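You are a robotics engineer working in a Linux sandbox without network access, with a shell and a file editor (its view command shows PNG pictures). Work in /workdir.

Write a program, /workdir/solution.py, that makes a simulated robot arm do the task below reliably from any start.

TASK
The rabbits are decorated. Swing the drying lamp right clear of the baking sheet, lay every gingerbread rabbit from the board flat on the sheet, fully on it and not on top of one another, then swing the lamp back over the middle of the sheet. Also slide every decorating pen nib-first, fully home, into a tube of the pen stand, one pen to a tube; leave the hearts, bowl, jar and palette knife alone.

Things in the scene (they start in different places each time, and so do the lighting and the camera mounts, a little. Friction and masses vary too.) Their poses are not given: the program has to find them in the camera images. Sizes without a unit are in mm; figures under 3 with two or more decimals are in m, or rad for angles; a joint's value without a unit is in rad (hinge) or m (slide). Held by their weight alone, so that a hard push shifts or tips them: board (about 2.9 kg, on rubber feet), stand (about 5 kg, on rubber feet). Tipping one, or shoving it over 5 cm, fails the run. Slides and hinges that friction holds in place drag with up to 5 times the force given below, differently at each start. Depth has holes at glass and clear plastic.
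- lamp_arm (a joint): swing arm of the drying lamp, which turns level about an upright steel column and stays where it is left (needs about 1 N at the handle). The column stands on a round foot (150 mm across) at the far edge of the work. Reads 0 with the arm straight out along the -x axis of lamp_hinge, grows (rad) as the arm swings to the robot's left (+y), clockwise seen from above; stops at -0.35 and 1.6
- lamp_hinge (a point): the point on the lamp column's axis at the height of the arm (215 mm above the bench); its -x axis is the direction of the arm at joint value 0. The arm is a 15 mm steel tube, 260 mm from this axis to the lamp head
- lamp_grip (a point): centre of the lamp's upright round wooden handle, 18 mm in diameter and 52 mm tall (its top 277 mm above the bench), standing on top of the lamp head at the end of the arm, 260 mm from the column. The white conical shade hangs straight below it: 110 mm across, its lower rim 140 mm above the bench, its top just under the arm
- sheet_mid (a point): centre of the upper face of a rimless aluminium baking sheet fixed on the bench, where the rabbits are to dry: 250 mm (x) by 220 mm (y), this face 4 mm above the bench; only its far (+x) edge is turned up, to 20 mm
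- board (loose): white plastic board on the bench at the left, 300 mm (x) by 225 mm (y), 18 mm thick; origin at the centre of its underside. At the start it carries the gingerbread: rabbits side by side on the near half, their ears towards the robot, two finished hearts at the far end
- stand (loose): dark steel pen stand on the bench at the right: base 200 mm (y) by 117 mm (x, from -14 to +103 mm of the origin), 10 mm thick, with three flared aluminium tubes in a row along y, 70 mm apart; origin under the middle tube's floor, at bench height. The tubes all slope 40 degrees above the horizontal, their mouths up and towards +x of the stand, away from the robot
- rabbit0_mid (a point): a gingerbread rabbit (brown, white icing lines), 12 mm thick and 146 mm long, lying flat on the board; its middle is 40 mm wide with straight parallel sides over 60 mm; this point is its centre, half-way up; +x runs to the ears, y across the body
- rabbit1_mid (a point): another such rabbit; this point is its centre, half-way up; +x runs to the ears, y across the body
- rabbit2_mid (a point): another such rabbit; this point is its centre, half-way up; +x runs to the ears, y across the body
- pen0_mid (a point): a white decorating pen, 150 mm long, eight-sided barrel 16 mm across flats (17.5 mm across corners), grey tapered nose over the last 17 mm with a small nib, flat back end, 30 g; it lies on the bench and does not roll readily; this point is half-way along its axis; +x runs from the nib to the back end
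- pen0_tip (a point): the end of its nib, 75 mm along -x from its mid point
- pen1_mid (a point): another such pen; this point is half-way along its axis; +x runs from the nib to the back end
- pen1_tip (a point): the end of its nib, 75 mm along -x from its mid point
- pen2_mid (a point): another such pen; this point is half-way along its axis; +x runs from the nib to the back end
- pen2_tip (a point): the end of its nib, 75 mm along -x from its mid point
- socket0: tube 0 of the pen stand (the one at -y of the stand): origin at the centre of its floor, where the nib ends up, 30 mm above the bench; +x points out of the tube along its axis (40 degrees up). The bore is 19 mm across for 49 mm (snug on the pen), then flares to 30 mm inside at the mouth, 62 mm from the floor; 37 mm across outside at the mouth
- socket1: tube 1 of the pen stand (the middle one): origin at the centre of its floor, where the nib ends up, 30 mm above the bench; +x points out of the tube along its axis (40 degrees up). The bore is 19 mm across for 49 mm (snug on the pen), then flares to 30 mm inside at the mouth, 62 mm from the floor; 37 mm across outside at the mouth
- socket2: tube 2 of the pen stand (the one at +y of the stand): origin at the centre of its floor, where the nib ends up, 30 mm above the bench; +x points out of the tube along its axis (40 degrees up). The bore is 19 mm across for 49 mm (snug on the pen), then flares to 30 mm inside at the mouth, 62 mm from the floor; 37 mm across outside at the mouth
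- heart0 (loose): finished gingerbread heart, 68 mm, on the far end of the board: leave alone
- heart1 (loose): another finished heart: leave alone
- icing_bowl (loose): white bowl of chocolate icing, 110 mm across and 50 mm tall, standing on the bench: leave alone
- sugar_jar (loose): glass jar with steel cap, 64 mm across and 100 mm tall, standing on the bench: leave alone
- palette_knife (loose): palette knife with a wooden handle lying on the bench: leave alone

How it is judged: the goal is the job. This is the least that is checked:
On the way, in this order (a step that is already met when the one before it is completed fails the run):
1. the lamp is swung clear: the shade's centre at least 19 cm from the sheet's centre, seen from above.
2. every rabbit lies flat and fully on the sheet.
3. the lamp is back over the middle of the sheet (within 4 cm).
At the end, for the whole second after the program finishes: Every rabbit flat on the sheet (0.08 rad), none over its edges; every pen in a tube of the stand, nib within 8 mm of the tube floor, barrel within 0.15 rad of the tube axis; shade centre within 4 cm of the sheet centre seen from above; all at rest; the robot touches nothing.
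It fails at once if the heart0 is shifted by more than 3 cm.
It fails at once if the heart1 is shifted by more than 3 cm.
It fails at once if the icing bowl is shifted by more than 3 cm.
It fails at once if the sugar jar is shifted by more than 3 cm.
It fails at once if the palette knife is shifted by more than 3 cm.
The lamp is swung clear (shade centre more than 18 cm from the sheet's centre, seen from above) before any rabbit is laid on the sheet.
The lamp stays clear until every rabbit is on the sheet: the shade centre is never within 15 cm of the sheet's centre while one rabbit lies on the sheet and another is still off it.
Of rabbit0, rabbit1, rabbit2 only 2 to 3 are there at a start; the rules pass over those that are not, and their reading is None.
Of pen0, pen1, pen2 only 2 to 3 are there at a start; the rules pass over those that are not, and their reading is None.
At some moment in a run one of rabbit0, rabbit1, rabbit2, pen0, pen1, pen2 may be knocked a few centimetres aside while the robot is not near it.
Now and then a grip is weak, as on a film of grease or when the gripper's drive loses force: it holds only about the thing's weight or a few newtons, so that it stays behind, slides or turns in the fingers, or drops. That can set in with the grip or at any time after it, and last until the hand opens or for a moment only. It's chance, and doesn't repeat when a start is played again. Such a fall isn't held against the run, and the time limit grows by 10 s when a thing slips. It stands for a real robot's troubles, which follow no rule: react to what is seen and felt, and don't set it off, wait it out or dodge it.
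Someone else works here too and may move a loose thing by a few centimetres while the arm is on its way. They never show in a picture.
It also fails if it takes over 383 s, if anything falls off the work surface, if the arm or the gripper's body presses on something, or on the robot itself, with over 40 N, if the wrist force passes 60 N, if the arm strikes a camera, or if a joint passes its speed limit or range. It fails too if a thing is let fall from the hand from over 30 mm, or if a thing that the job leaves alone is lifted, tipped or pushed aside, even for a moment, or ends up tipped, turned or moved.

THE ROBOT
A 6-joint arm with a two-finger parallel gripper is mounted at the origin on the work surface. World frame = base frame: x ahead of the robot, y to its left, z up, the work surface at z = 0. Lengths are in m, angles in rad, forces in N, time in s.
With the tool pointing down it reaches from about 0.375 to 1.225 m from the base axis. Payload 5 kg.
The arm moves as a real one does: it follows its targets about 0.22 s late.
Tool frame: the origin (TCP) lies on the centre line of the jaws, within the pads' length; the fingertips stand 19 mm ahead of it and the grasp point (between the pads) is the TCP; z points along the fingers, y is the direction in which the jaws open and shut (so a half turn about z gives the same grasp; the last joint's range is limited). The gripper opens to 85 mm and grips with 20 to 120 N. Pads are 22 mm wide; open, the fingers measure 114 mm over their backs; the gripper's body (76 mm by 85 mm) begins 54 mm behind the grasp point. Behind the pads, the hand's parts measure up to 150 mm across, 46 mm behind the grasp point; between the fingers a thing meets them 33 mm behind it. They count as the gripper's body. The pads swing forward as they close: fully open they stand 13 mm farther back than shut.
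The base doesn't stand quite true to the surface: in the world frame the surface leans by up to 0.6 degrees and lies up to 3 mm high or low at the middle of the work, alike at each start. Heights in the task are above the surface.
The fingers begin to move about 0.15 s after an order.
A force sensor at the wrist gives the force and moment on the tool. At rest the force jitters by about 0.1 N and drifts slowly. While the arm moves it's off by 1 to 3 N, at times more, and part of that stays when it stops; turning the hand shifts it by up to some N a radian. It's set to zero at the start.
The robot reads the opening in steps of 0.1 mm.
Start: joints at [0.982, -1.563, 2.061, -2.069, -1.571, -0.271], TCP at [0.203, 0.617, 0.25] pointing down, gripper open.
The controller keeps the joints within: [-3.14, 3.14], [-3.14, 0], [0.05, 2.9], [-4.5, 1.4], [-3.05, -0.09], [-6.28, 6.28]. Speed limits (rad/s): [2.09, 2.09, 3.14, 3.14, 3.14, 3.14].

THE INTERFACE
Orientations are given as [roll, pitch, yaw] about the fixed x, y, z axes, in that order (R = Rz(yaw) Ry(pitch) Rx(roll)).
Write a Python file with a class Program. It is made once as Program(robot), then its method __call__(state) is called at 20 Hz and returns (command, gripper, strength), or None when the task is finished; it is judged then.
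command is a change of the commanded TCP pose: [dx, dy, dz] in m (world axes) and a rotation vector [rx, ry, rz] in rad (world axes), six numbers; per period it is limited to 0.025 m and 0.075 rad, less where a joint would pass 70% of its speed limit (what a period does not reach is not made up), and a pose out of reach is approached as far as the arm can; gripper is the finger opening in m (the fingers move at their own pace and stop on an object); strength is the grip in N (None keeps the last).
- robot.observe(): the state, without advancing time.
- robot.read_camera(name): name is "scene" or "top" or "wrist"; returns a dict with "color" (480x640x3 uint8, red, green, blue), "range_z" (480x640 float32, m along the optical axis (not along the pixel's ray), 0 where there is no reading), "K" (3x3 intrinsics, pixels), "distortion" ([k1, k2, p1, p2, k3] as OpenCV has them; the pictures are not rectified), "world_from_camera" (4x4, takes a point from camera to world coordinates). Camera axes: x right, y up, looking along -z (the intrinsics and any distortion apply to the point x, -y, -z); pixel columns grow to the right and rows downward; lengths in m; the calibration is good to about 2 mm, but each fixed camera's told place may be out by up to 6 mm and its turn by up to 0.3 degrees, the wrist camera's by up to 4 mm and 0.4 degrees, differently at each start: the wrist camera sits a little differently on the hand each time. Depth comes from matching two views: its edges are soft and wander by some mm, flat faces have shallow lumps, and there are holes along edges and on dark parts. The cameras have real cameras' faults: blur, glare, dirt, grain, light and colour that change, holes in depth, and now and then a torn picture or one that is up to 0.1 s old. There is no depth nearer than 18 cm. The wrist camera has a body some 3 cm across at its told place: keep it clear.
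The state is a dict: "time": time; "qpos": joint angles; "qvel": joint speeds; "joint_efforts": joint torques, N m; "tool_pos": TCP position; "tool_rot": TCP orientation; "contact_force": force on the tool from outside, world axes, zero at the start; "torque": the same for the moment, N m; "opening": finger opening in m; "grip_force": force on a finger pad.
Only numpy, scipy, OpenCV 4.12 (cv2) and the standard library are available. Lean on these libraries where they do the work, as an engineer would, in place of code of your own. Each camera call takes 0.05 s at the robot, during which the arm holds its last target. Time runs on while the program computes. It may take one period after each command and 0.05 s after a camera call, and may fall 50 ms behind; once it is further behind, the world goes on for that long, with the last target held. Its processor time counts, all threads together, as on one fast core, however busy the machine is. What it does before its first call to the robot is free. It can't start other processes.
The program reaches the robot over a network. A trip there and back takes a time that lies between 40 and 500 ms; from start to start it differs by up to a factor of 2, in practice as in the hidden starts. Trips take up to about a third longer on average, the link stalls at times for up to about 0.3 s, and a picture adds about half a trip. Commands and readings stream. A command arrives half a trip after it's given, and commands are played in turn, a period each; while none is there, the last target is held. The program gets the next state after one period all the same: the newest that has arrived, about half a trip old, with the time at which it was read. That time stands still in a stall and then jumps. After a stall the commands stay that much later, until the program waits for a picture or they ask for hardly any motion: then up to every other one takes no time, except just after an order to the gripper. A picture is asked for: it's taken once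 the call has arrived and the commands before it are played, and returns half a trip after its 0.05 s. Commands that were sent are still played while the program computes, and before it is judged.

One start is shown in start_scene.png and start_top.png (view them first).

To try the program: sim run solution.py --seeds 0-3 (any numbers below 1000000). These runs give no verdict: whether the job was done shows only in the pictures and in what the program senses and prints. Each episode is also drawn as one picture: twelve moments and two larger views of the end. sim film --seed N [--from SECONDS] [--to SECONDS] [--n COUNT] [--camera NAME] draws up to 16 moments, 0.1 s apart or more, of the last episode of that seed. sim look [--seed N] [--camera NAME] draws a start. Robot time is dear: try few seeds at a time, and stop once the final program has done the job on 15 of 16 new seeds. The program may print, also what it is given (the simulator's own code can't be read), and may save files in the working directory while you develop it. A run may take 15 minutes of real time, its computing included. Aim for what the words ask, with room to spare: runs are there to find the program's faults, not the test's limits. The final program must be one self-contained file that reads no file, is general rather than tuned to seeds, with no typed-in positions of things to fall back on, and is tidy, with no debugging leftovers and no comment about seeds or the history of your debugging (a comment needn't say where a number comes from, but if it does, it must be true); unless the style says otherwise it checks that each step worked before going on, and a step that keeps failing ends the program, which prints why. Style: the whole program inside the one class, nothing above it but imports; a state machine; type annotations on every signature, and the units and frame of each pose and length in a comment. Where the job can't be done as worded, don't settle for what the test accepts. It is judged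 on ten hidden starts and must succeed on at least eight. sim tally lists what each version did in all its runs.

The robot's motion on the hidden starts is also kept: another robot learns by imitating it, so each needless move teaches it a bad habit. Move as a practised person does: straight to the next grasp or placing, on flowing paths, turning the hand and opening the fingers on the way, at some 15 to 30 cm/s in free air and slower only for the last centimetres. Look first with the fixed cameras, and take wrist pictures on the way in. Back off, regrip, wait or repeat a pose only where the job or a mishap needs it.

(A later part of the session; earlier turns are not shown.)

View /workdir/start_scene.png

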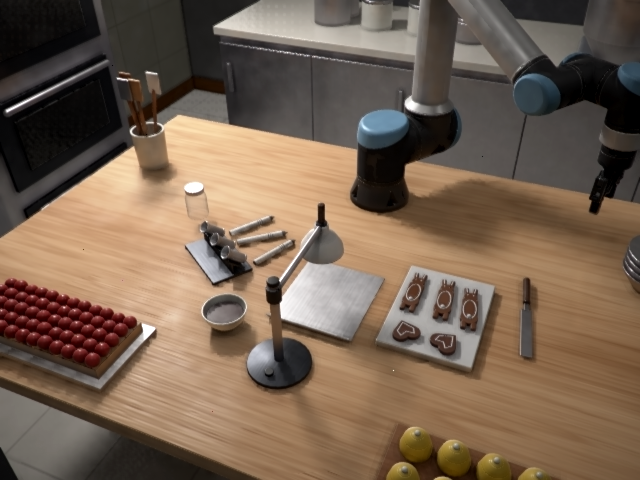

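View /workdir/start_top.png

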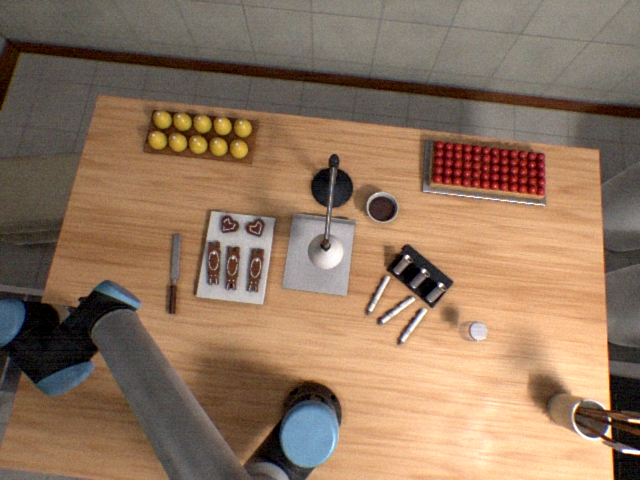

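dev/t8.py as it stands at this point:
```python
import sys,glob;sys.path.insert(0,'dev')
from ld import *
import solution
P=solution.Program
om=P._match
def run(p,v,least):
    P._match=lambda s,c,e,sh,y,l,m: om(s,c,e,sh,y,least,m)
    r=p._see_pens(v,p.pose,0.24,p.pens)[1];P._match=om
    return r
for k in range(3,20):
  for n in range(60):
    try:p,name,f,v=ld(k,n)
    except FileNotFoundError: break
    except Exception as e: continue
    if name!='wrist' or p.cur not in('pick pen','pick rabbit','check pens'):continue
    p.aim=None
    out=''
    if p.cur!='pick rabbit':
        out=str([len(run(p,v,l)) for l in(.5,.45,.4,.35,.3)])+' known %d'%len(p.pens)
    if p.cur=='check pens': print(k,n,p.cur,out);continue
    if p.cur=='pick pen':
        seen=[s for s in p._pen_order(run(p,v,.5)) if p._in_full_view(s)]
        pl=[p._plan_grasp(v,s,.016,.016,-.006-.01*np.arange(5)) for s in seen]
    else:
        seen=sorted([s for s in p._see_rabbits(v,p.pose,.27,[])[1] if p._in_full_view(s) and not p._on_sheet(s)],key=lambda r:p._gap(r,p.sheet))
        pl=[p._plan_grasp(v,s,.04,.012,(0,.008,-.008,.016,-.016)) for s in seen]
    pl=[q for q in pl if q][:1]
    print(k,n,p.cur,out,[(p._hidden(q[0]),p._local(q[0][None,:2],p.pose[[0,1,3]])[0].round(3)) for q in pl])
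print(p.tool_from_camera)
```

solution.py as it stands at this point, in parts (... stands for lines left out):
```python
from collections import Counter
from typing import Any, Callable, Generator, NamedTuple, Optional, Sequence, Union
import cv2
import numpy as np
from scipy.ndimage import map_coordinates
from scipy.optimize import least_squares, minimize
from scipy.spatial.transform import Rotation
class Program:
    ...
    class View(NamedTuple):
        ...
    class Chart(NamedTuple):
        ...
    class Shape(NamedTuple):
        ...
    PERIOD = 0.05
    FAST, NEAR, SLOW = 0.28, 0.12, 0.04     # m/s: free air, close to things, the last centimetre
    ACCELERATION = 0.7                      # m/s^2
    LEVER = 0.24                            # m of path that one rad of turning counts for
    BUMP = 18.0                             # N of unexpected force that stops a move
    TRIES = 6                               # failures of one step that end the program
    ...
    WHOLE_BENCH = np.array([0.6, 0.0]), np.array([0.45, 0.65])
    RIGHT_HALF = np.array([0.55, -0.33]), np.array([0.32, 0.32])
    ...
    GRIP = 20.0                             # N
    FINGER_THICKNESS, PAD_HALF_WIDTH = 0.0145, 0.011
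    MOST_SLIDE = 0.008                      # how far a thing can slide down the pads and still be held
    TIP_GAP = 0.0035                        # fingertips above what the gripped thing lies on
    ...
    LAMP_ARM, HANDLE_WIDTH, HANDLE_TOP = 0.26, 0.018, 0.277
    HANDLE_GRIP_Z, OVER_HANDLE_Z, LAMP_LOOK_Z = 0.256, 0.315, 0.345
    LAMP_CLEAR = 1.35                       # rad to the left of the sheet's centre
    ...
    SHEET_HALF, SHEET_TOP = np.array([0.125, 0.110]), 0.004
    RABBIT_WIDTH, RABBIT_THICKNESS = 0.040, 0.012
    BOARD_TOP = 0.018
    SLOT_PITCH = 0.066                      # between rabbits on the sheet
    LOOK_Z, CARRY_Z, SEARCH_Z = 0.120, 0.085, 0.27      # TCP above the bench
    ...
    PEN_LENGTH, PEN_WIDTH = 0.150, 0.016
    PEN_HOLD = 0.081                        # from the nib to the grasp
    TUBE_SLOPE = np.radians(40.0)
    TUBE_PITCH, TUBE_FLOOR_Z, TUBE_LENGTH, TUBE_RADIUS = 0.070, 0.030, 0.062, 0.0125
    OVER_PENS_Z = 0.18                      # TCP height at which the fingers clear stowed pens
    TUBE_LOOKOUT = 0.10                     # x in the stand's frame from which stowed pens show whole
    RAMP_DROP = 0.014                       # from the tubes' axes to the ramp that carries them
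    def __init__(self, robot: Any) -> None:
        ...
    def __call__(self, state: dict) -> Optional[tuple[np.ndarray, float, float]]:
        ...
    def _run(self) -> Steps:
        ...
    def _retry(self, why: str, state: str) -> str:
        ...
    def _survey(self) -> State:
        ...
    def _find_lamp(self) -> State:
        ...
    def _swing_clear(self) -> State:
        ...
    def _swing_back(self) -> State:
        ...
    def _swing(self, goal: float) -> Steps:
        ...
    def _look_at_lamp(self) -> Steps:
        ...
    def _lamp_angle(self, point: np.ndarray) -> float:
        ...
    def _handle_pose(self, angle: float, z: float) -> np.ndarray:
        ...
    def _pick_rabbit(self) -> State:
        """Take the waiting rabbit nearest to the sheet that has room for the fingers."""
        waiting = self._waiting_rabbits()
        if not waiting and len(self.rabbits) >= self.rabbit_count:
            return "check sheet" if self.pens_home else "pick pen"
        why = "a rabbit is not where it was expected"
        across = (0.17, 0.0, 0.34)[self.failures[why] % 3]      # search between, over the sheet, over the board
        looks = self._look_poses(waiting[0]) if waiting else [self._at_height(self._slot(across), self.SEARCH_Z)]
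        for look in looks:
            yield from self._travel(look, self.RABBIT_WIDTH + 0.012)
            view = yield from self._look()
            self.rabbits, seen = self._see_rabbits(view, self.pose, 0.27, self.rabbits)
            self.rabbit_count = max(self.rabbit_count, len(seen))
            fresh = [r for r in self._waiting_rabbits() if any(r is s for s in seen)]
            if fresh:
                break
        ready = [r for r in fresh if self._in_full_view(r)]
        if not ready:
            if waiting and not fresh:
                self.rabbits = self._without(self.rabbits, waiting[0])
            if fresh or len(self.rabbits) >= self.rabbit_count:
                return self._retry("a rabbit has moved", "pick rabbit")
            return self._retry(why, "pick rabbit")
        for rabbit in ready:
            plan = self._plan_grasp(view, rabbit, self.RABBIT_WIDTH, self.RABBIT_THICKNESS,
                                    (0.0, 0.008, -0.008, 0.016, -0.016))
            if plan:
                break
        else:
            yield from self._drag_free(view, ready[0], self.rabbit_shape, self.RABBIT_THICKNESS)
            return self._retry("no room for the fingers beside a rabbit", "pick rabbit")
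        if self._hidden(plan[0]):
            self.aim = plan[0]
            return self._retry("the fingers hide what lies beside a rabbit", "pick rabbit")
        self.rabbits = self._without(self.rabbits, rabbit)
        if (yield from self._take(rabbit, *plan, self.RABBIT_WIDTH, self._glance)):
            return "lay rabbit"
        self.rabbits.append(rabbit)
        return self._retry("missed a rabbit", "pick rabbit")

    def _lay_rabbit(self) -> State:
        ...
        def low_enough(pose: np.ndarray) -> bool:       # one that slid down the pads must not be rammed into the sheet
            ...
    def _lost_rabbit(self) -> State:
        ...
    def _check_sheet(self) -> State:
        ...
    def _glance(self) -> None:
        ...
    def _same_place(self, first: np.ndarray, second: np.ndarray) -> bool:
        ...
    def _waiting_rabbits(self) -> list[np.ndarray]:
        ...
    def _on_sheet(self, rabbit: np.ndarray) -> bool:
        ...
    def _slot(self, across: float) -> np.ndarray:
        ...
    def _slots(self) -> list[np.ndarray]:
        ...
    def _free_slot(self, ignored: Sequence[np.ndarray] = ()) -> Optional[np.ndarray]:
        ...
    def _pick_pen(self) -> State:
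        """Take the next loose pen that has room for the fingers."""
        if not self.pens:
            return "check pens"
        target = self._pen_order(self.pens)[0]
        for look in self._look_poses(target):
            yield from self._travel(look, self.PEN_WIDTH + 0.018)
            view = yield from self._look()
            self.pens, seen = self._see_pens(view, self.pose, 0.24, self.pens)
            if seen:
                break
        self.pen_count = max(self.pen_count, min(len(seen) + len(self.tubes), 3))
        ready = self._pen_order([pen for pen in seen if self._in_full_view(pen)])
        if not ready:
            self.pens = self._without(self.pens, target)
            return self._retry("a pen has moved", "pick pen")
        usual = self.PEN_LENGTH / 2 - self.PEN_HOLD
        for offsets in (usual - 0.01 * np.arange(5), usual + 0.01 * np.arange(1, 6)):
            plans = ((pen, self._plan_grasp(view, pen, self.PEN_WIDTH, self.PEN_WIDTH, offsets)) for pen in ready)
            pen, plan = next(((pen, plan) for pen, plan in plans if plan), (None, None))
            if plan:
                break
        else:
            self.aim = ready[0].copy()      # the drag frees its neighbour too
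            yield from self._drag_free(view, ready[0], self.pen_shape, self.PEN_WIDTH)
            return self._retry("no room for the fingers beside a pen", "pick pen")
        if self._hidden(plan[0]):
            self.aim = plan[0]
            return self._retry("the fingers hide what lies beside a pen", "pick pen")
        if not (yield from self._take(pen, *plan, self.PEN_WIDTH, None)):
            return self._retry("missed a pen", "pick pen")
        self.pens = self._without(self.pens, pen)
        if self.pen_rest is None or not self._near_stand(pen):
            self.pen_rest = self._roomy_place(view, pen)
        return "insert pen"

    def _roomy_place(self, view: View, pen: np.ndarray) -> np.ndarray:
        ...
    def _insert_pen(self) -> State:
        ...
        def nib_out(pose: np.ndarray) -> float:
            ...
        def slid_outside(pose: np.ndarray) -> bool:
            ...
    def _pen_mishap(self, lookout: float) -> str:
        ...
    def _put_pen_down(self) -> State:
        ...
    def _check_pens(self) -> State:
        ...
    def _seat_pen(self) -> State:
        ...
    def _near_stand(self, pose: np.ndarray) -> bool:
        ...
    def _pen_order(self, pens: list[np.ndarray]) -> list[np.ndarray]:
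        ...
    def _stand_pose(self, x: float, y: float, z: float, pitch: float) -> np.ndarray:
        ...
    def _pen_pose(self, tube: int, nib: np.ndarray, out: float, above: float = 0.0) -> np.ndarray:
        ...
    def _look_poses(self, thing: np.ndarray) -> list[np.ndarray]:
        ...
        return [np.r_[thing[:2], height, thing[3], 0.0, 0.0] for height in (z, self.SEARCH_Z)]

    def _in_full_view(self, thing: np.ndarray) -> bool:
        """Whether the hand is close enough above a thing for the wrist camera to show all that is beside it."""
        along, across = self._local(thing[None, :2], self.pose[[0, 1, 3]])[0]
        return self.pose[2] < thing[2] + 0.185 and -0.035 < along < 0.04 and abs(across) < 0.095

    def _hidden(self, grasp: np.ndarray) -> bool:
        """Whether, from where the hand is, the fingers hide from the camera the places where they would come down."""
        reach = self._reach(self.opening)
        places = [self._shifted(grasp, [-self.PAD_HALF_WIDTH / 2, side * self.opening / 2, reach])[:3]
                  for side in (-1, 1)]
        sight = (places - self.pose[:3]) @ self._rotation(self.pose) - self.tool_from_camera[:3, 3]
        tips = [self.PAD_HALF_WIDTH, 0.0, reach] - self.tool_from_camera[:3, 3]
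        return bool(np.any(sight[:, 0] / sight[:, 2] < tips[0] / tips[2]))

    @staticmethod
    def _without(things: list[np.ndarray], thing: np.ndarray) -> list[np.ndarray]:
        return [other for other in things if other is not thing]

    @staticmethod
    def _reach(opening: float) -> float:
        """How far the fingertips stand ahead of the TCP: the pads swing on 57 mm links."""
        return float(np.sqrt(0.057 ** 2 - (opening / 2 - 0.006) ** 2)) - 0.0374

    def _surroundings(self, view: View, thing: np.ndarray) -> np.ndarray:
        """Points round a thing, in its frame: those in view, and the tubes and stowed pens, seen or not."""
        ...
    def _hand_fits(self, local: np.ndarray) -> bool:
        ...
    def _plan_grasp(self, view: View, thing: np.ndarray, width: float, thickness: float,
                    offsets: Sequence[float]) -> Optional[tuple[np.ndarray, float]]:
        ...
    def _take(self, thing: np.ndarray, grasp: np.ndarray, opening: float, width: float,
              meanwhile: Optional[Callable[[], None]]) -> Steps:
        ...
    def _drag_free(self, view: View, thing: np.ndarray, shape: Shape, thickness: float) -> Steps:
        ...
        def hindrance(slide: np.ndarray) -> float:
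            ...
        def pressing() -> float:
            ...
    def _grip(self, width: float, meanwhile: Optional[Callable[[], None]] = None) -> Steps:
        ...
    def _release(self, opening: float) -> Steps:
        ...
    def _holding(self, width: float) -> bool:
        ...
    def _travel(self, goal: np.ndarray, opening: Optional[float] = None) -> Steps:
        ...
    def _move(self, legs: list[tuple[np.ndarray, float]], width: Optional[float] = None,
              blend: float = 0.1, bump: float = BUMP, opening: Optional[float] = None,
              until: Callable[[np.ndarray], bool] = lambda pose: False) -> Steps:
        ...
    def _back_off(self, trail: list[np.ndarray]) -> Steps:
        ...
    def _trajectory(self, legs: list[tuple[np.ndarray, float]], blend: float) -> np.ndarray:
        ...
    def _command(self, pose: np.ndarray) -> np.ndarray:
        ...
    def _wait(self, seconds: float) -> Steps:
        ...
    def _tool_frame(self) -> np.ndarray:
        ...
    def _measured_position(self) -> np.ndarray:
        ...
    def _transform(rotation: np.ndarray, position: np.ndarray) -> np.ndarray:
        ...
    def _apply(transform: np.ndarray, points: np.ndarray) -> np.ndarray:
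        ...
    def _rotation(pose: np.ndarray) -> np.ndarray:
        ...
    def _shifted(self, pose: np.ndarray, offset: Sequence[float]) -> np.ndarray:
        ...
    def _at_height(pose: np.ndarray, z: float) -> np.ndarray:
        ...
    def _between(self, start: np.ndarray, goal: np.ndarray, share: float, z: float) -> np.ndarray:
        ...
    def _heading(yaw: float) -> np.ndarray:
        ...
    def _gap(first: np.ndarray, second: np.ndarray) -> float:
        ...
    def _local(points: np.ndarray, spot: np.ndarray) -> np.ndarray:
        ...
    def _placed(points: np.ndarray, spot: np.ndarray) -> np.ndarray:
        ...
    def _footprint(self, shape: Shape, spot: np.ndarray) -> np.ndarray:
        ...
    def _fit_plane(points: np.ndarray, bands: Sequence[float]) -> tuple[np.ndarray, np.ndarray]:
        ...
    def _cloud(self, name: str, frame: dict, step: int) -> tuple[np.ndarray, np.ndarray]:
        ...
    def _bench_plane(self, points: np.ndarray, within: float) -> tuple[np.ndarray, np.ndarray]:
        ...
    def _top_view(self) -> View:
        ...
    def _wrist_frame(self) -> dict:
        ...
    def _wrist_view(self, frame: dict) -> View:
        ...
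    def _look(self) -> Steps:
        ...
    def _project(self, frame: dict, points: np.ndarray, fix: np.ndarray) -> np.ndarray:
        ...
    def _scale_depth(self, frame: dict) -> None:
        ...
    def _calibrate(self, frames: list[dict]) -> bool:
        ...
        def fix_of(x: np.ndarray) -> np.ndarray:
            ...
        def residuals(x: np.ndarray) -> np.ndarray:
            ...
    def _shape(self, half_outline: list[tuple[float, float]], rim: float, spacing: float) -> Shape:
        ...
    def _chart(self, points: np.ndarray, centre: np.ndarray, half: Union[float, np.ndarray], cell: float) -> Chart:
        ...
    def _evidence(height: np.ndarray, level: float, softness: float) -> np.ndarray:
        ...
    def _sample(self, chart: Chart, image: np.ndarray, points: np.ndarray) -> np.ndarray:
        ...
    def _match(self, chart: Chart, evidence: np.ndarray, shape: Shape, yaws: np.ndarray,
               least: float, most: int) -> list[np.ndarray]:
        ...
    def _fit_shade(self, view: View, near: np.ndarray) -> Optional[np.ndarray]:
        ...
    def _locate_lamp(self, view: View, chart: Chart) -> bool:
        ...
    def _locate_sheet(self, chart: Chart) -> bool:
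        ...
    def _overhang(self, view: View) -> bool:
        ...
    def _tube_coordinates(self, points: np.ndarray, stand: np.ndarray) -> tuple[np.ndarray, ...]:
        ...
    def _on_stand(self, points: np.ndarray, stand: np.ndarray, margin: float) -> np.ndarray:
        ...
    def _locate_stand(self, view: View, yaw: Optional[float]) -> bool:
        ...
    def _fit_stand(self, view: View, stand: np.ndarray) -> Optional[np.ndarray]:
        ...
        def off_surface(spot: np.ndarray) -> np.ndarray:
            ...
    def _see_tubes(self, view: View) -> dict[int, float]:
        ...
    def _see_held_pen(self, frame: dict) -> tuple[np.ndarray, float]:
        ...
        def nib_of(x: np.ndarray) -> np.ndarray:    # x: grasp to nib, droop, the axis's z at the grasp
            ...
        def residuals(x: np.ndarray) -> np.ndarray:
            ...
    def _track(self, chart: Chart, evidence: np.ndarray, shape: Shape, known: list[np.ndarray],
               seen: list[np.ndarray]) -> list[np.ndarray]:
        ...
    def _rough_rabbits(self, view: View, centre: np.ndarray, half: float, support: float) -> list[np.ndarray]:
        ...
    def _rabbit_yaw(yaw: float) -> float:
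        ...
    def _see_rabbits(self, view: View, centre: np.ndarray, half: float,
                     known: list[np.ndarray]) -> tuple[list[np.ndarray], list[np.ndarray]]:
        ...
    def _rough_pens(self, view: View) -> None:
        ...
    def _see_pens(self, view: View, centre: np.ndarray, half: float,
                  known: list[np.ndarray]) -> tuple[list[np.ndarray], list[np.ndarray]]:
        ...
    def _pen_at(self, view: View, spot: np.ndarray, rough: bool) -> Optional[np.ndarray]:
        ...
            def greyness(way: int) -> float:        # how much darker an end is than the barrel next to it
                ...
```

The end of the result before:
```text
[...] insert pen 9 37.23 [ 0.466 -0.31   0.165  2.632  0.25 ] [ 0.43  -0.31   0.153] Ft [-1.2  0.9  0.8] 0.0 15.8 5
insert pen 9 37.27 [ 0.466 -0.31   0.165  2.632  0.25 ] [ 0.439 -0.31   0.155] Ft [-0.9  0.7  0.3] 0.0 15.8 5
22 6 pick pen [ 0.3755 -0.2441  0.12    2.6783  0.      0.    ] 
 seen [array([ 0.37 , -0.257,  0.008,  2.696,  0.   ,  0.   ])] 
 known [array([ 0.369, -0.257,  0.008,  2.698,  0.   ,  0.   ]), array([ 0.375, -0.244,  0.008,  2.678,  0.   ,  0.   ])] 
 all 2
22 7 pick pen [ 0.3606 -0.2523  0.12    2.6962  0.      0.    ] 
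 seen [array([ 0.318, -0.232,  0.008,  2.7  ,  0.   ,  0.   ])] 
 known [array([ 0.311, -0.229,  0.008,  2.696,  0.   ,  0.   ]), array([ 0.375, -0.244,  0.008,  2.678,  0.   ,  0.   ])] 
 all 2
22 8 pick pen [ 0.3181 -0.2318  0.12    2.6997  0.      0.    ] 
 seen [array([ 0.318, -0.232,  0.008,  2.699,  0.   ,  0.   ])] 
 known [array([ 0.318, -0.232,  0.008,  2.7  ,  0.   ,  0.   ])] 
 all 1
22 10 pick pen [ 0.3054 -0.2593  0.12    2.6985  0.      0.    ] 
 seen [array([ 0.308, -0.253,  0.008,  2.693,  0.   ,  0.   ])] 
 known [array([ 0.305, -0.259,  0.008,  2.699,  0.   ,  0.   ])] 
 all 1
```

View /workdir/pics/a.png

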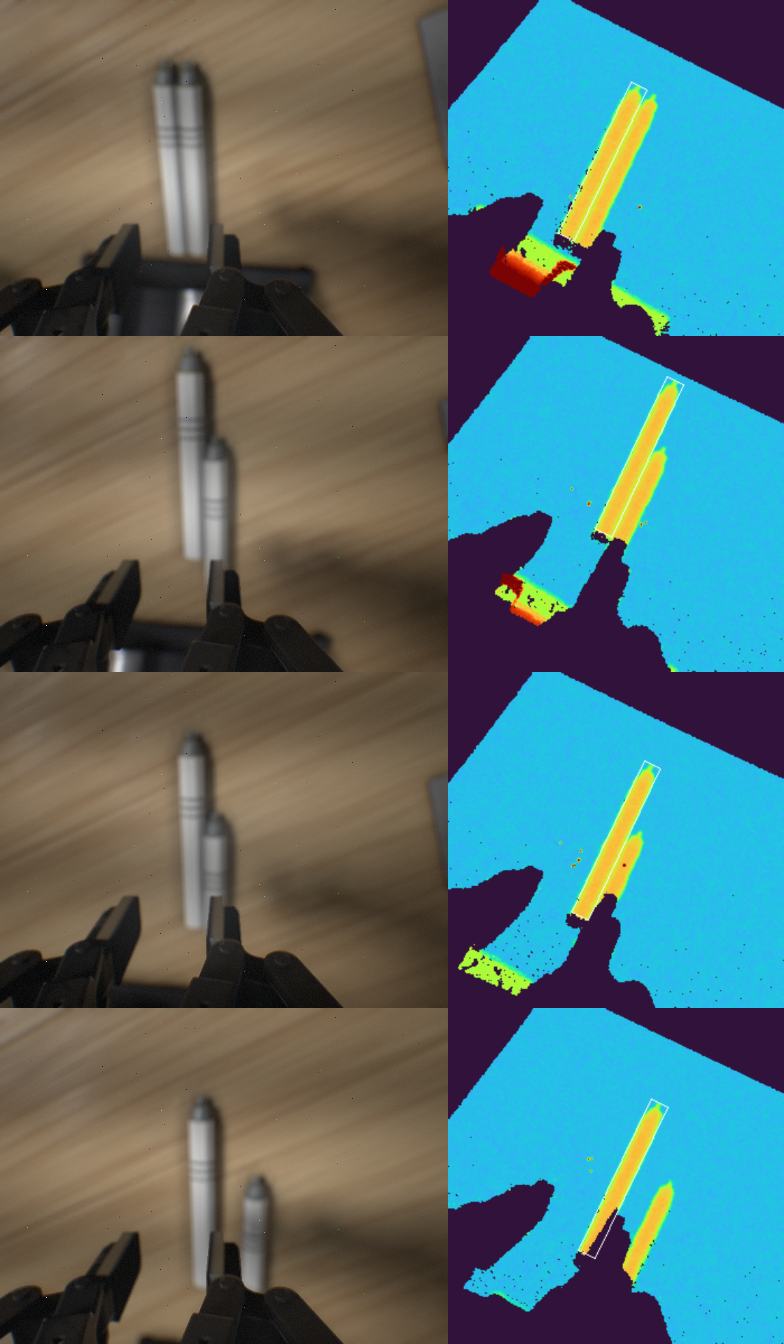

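```bash
cd /workdir && python3 - <<'E'
s=open('solution.py').read()
def rep(a,b,n=1):
    global s
    assert s.count(a)==n,a
    s=s.replace(a,b)
i=s.index("    def _hidden("); j=s.index("    @staticmethod\n    def _without(")
s=s[:i]+'''    def _hidden(self, view: View, grasp: np.ndarray) -> bool:
        """Whether the fingers hide, in a wrist view, the places where they would come down for a grasp."""
        reach, camera = self._reach(self.opening), self.tool_from_camera[:3, 3]
        places = np.array([self._shifted(grasp, [-self.PAD_HALF_WIDTH / 2, side * self.opening / 2, reach])[:3]
                           for side in (-1, 1)])
        tool_from_bench = self.tool_from_camera @ np.linalg.inv(view.frame["world_from_camera"]) @ self.world_from_bench
        sight, tips = self._apply(tool_from_bench, places) - camera, [self.PAD_HALF_WIDTH, 0.0, reach] - camera
        return bool(np.any(sight[:, 0] / sight[:, 2] < tips[0] / tips[2]))

'''+s[j:]
rep("self._hidden(plan[0])","self._hidden(view, plan[0])",2)
open('solution.py','w').write(s)
E
sed -i 's/p._hidden(q\[0\])/p._hidden(v,q[0])/; s/range(3,20)/range(3,23)/; s/(.5,.45,.4,.35,.3)/(.5,)/' dev/t8.py; python3 dev/t8.py > /tmp/o; grep -c False /tmp/o; grep True /tmp/o; awk 'length>120{print FNR": "length}' solution.py
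```

```text
95
18 5 pick pen [1] known 1 [(True, array([-0.046, -0.001]))]
20 5 pick pen [2] known 2 [(True, array([-0.035,  0.016]))]
21 5 pick pen [2] known 2 [(True, array([-0.047,  0.022]))]
```

```bash
cd /workdir && md5sum solution.py && sim run solution.py --seeds 200-203; cat > dev/ends.py <<'E'
import sys,glob,cv2,numpy as np
T=[]
for s in sys.argv[1:]:
    f=sorted(glob.glob(f'pics/film_*_{s}.png'),key=lambda f:int(f.split('_')[1]))[-1]
    im=cv2.imread(f); a=im[675:]; last=cv2.resize(im[450:675,900:1200][40:190,50:250],(600,450),interpolation=cv2.INTER_CUBIC)
    T.append(np.hstack([a,last]))
cv2.imwrite('pics/a.png',np.vstack(T))
E
python3 dev/ends.py 200 201 202 203
```

View /workdir/pics/a.png

```text
02921160ebfd1f9ac751eca081b02f11  solution.py
seed 200: ran (59.23 s, 0.58 s of it while the program computed)
  peaks (forces smoothed over 0.04 s; joint_speed as a share of its limit): {'wrist_N': 20.53, 'joint_speed': 0.48}
  printed:
    done at 57.7 s
seed 201: ran (56.89 s, 0.59 s of it while the program computed)
  peaks (forces smoothed over 0.04 s; joint_speed as a share of its limit): {'wrist_N': 18.8, 'joint_speed': 0.52}; upsets: ['pen0 knocked at 10.8 s']
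  printed:
    36.0 s: a pen is held badly
    done at 55.4 s
seed 202: ran (68.72 s, 0.62 s of it while the program computed)
  peaks (forces smoothed over 0.04 s; joint_speed as a share of its limit): {'wrist_N': 21.12, 'joint_speed': 0.49}; upsets: ['rabbit0 knocked at 33.7 s']
  printed:
    51.9 s: a rabbit is not properly on the sheet
    56.6 s: a rabbit slipped from the fingers
    59.0 s: a rabbit has moved
    done at 67.2 s
seed 203: ran (75.33 s, 0.74 s of it while the program computed)
  peaks (forces smoothed over 0.04 s; joint_speed as a share of its limit): {'wrist_N': 28.39, 'joint_speed': 0.51}; upsets: ['pen2 knocked at 14.7 s']
  printed:
    13.7 s: a rabbit slipped from the fingers
    46.5 s: a pen is held badly
    done at 73.9 s
seed 200 drawn, picture: /workdir/pics/film_44_200.png
seed 201 drawn, picture: /workdir/pics/film_44_201.png
seed 202 drawn, picture: /workdir/pics/film_44_202.png
seed 203 drawn, picture: /workdir/pics/film_44_203.png
4 run
```

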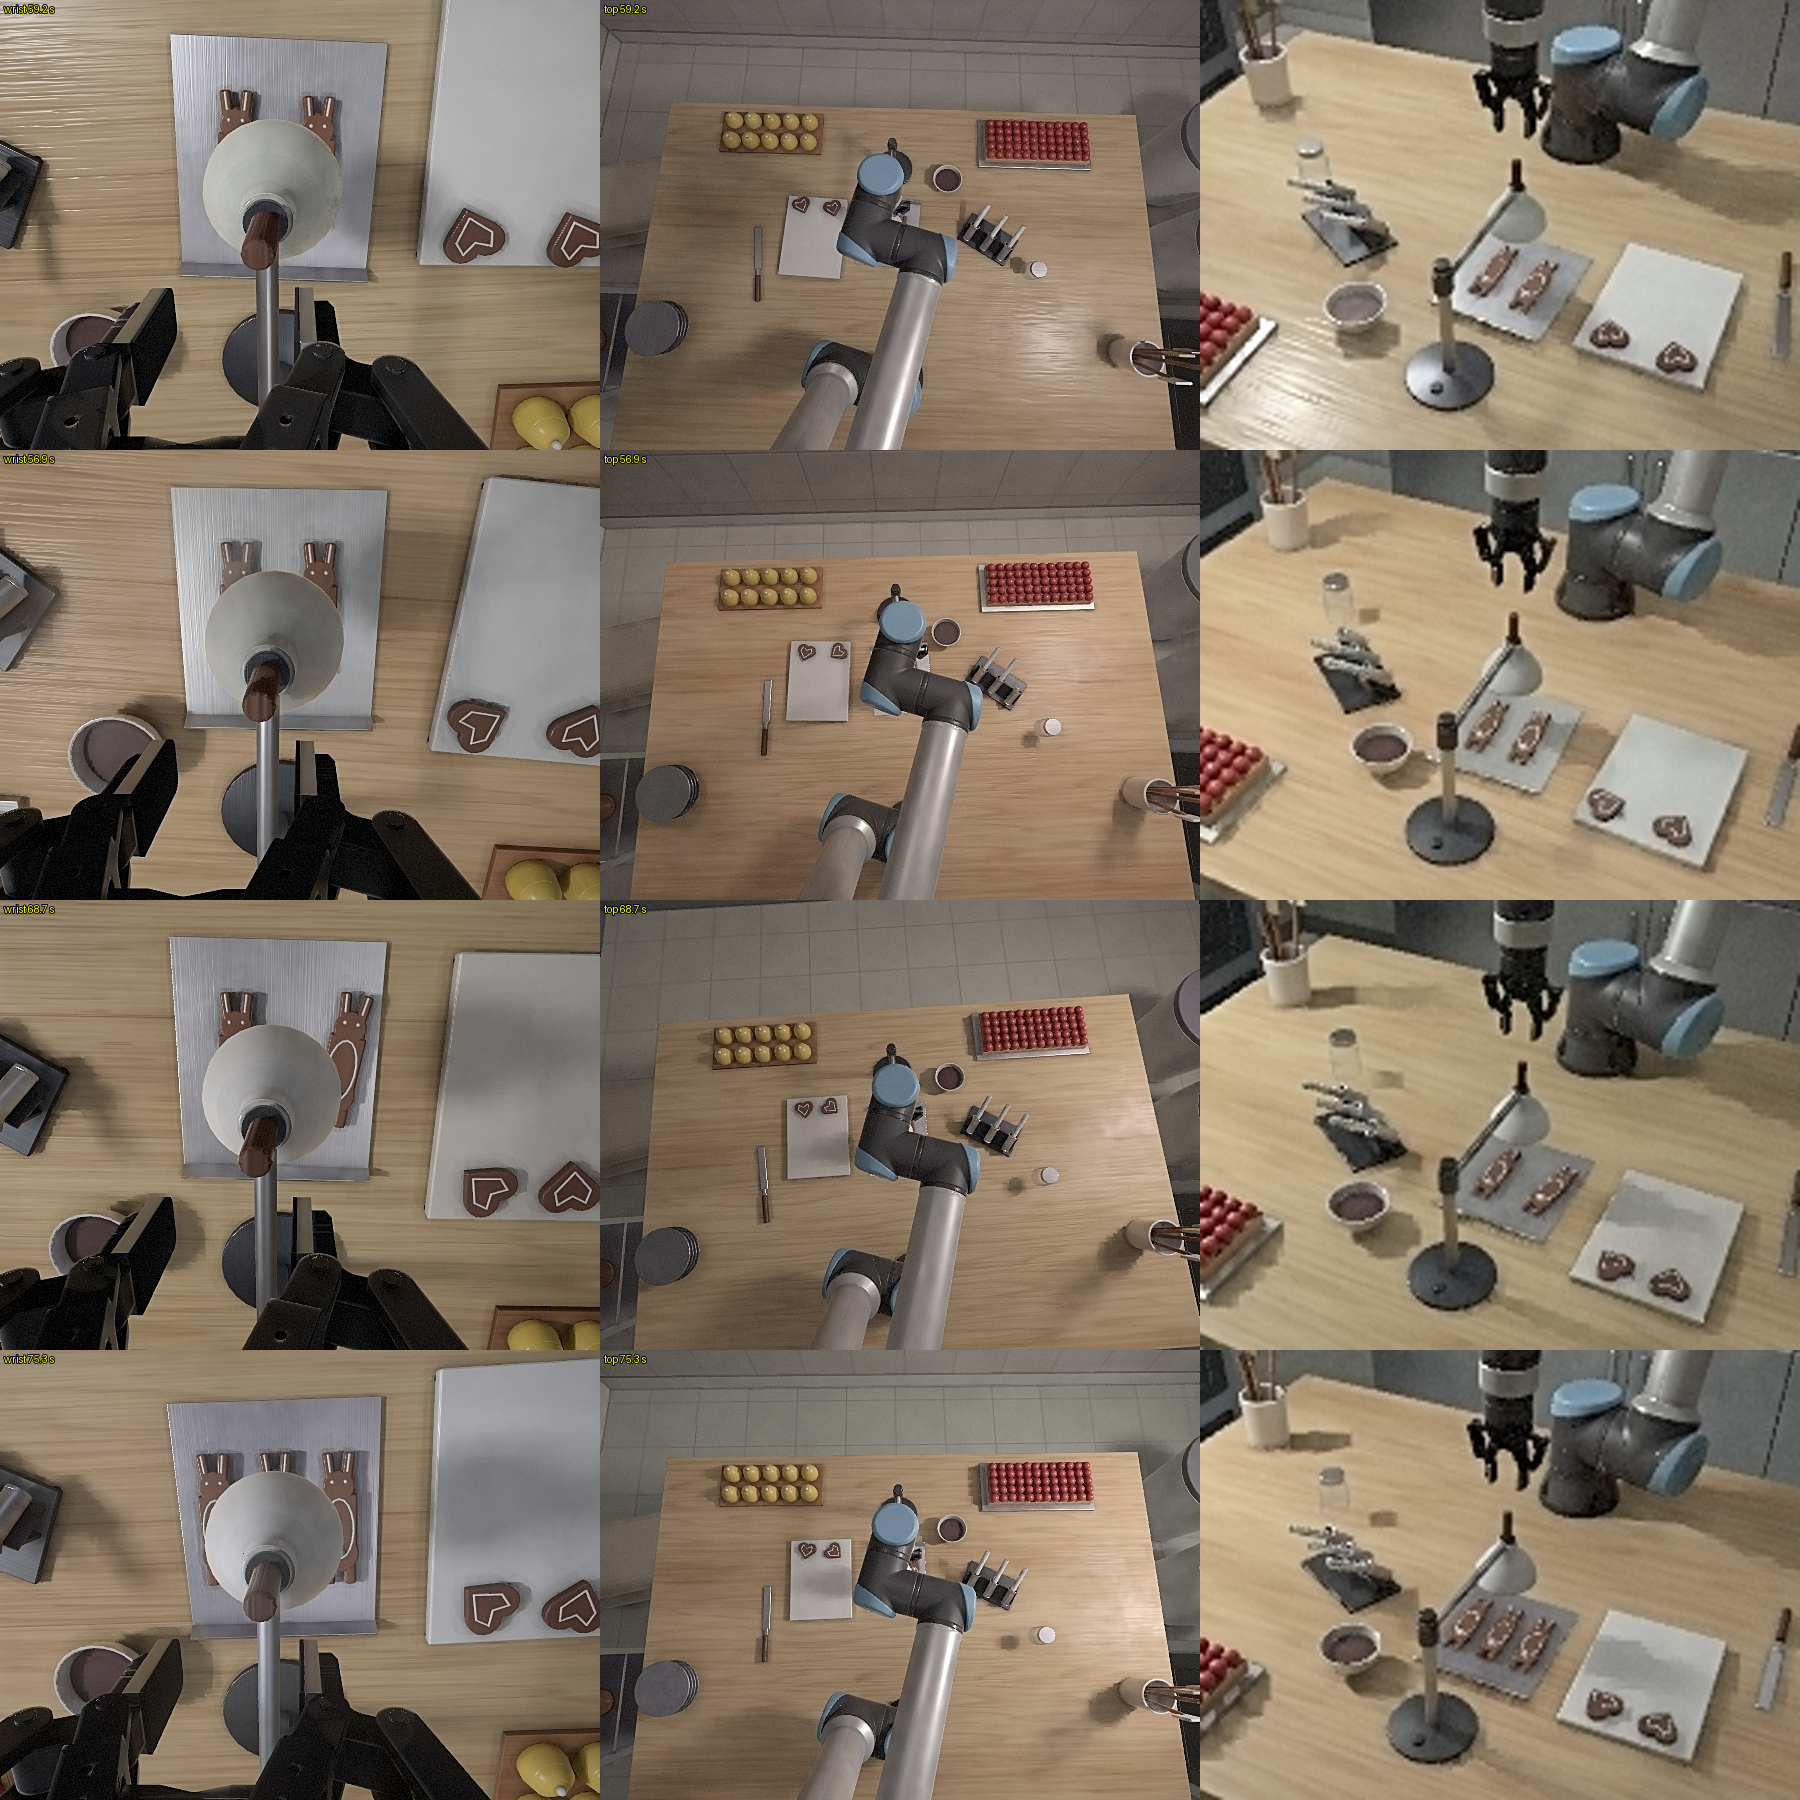

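```bash
cd /workdir && sim film --seed 201 --from 32.5 --to 36.5 --n 8 --camera wrist; sim film --seed 203 --from 43 --to 47 --n 8 --camera wrist; python3 -c "
import cv2,glob,os,numpy as np
f=sorted(glob.glob('pics/part_*'),key=os.path.getmtime)[-2:]
cv2.imwrite('pics/a.png',np.vstack([cv2.imread(x) for x in f]))"; sim tally | tail -3
```

View /workdir/pics/a.png

```text
picture: /workdir/pics/part_3_201.png
picture: /workdir/pics/part_4_203.png
version 17, dev/logged.py: 2 runs, on seeds 14-15; peak wrist force 70 N, highest fall 0 mm, largest shift of a thing to be left alone 0 mm
version 18, dev/logged.py: 3 runs, on seeds 14,16-17; peak wrist force 23 N, highest fall 4 mm, largest shift of a thing to be left alone 0 mm
version 19, solution.py as it stands: 4 runs, on seeds 200-203; peak wrist force 28 N, highest fall 17 mm, largest shift of a thing to be left alone 0 mm
```

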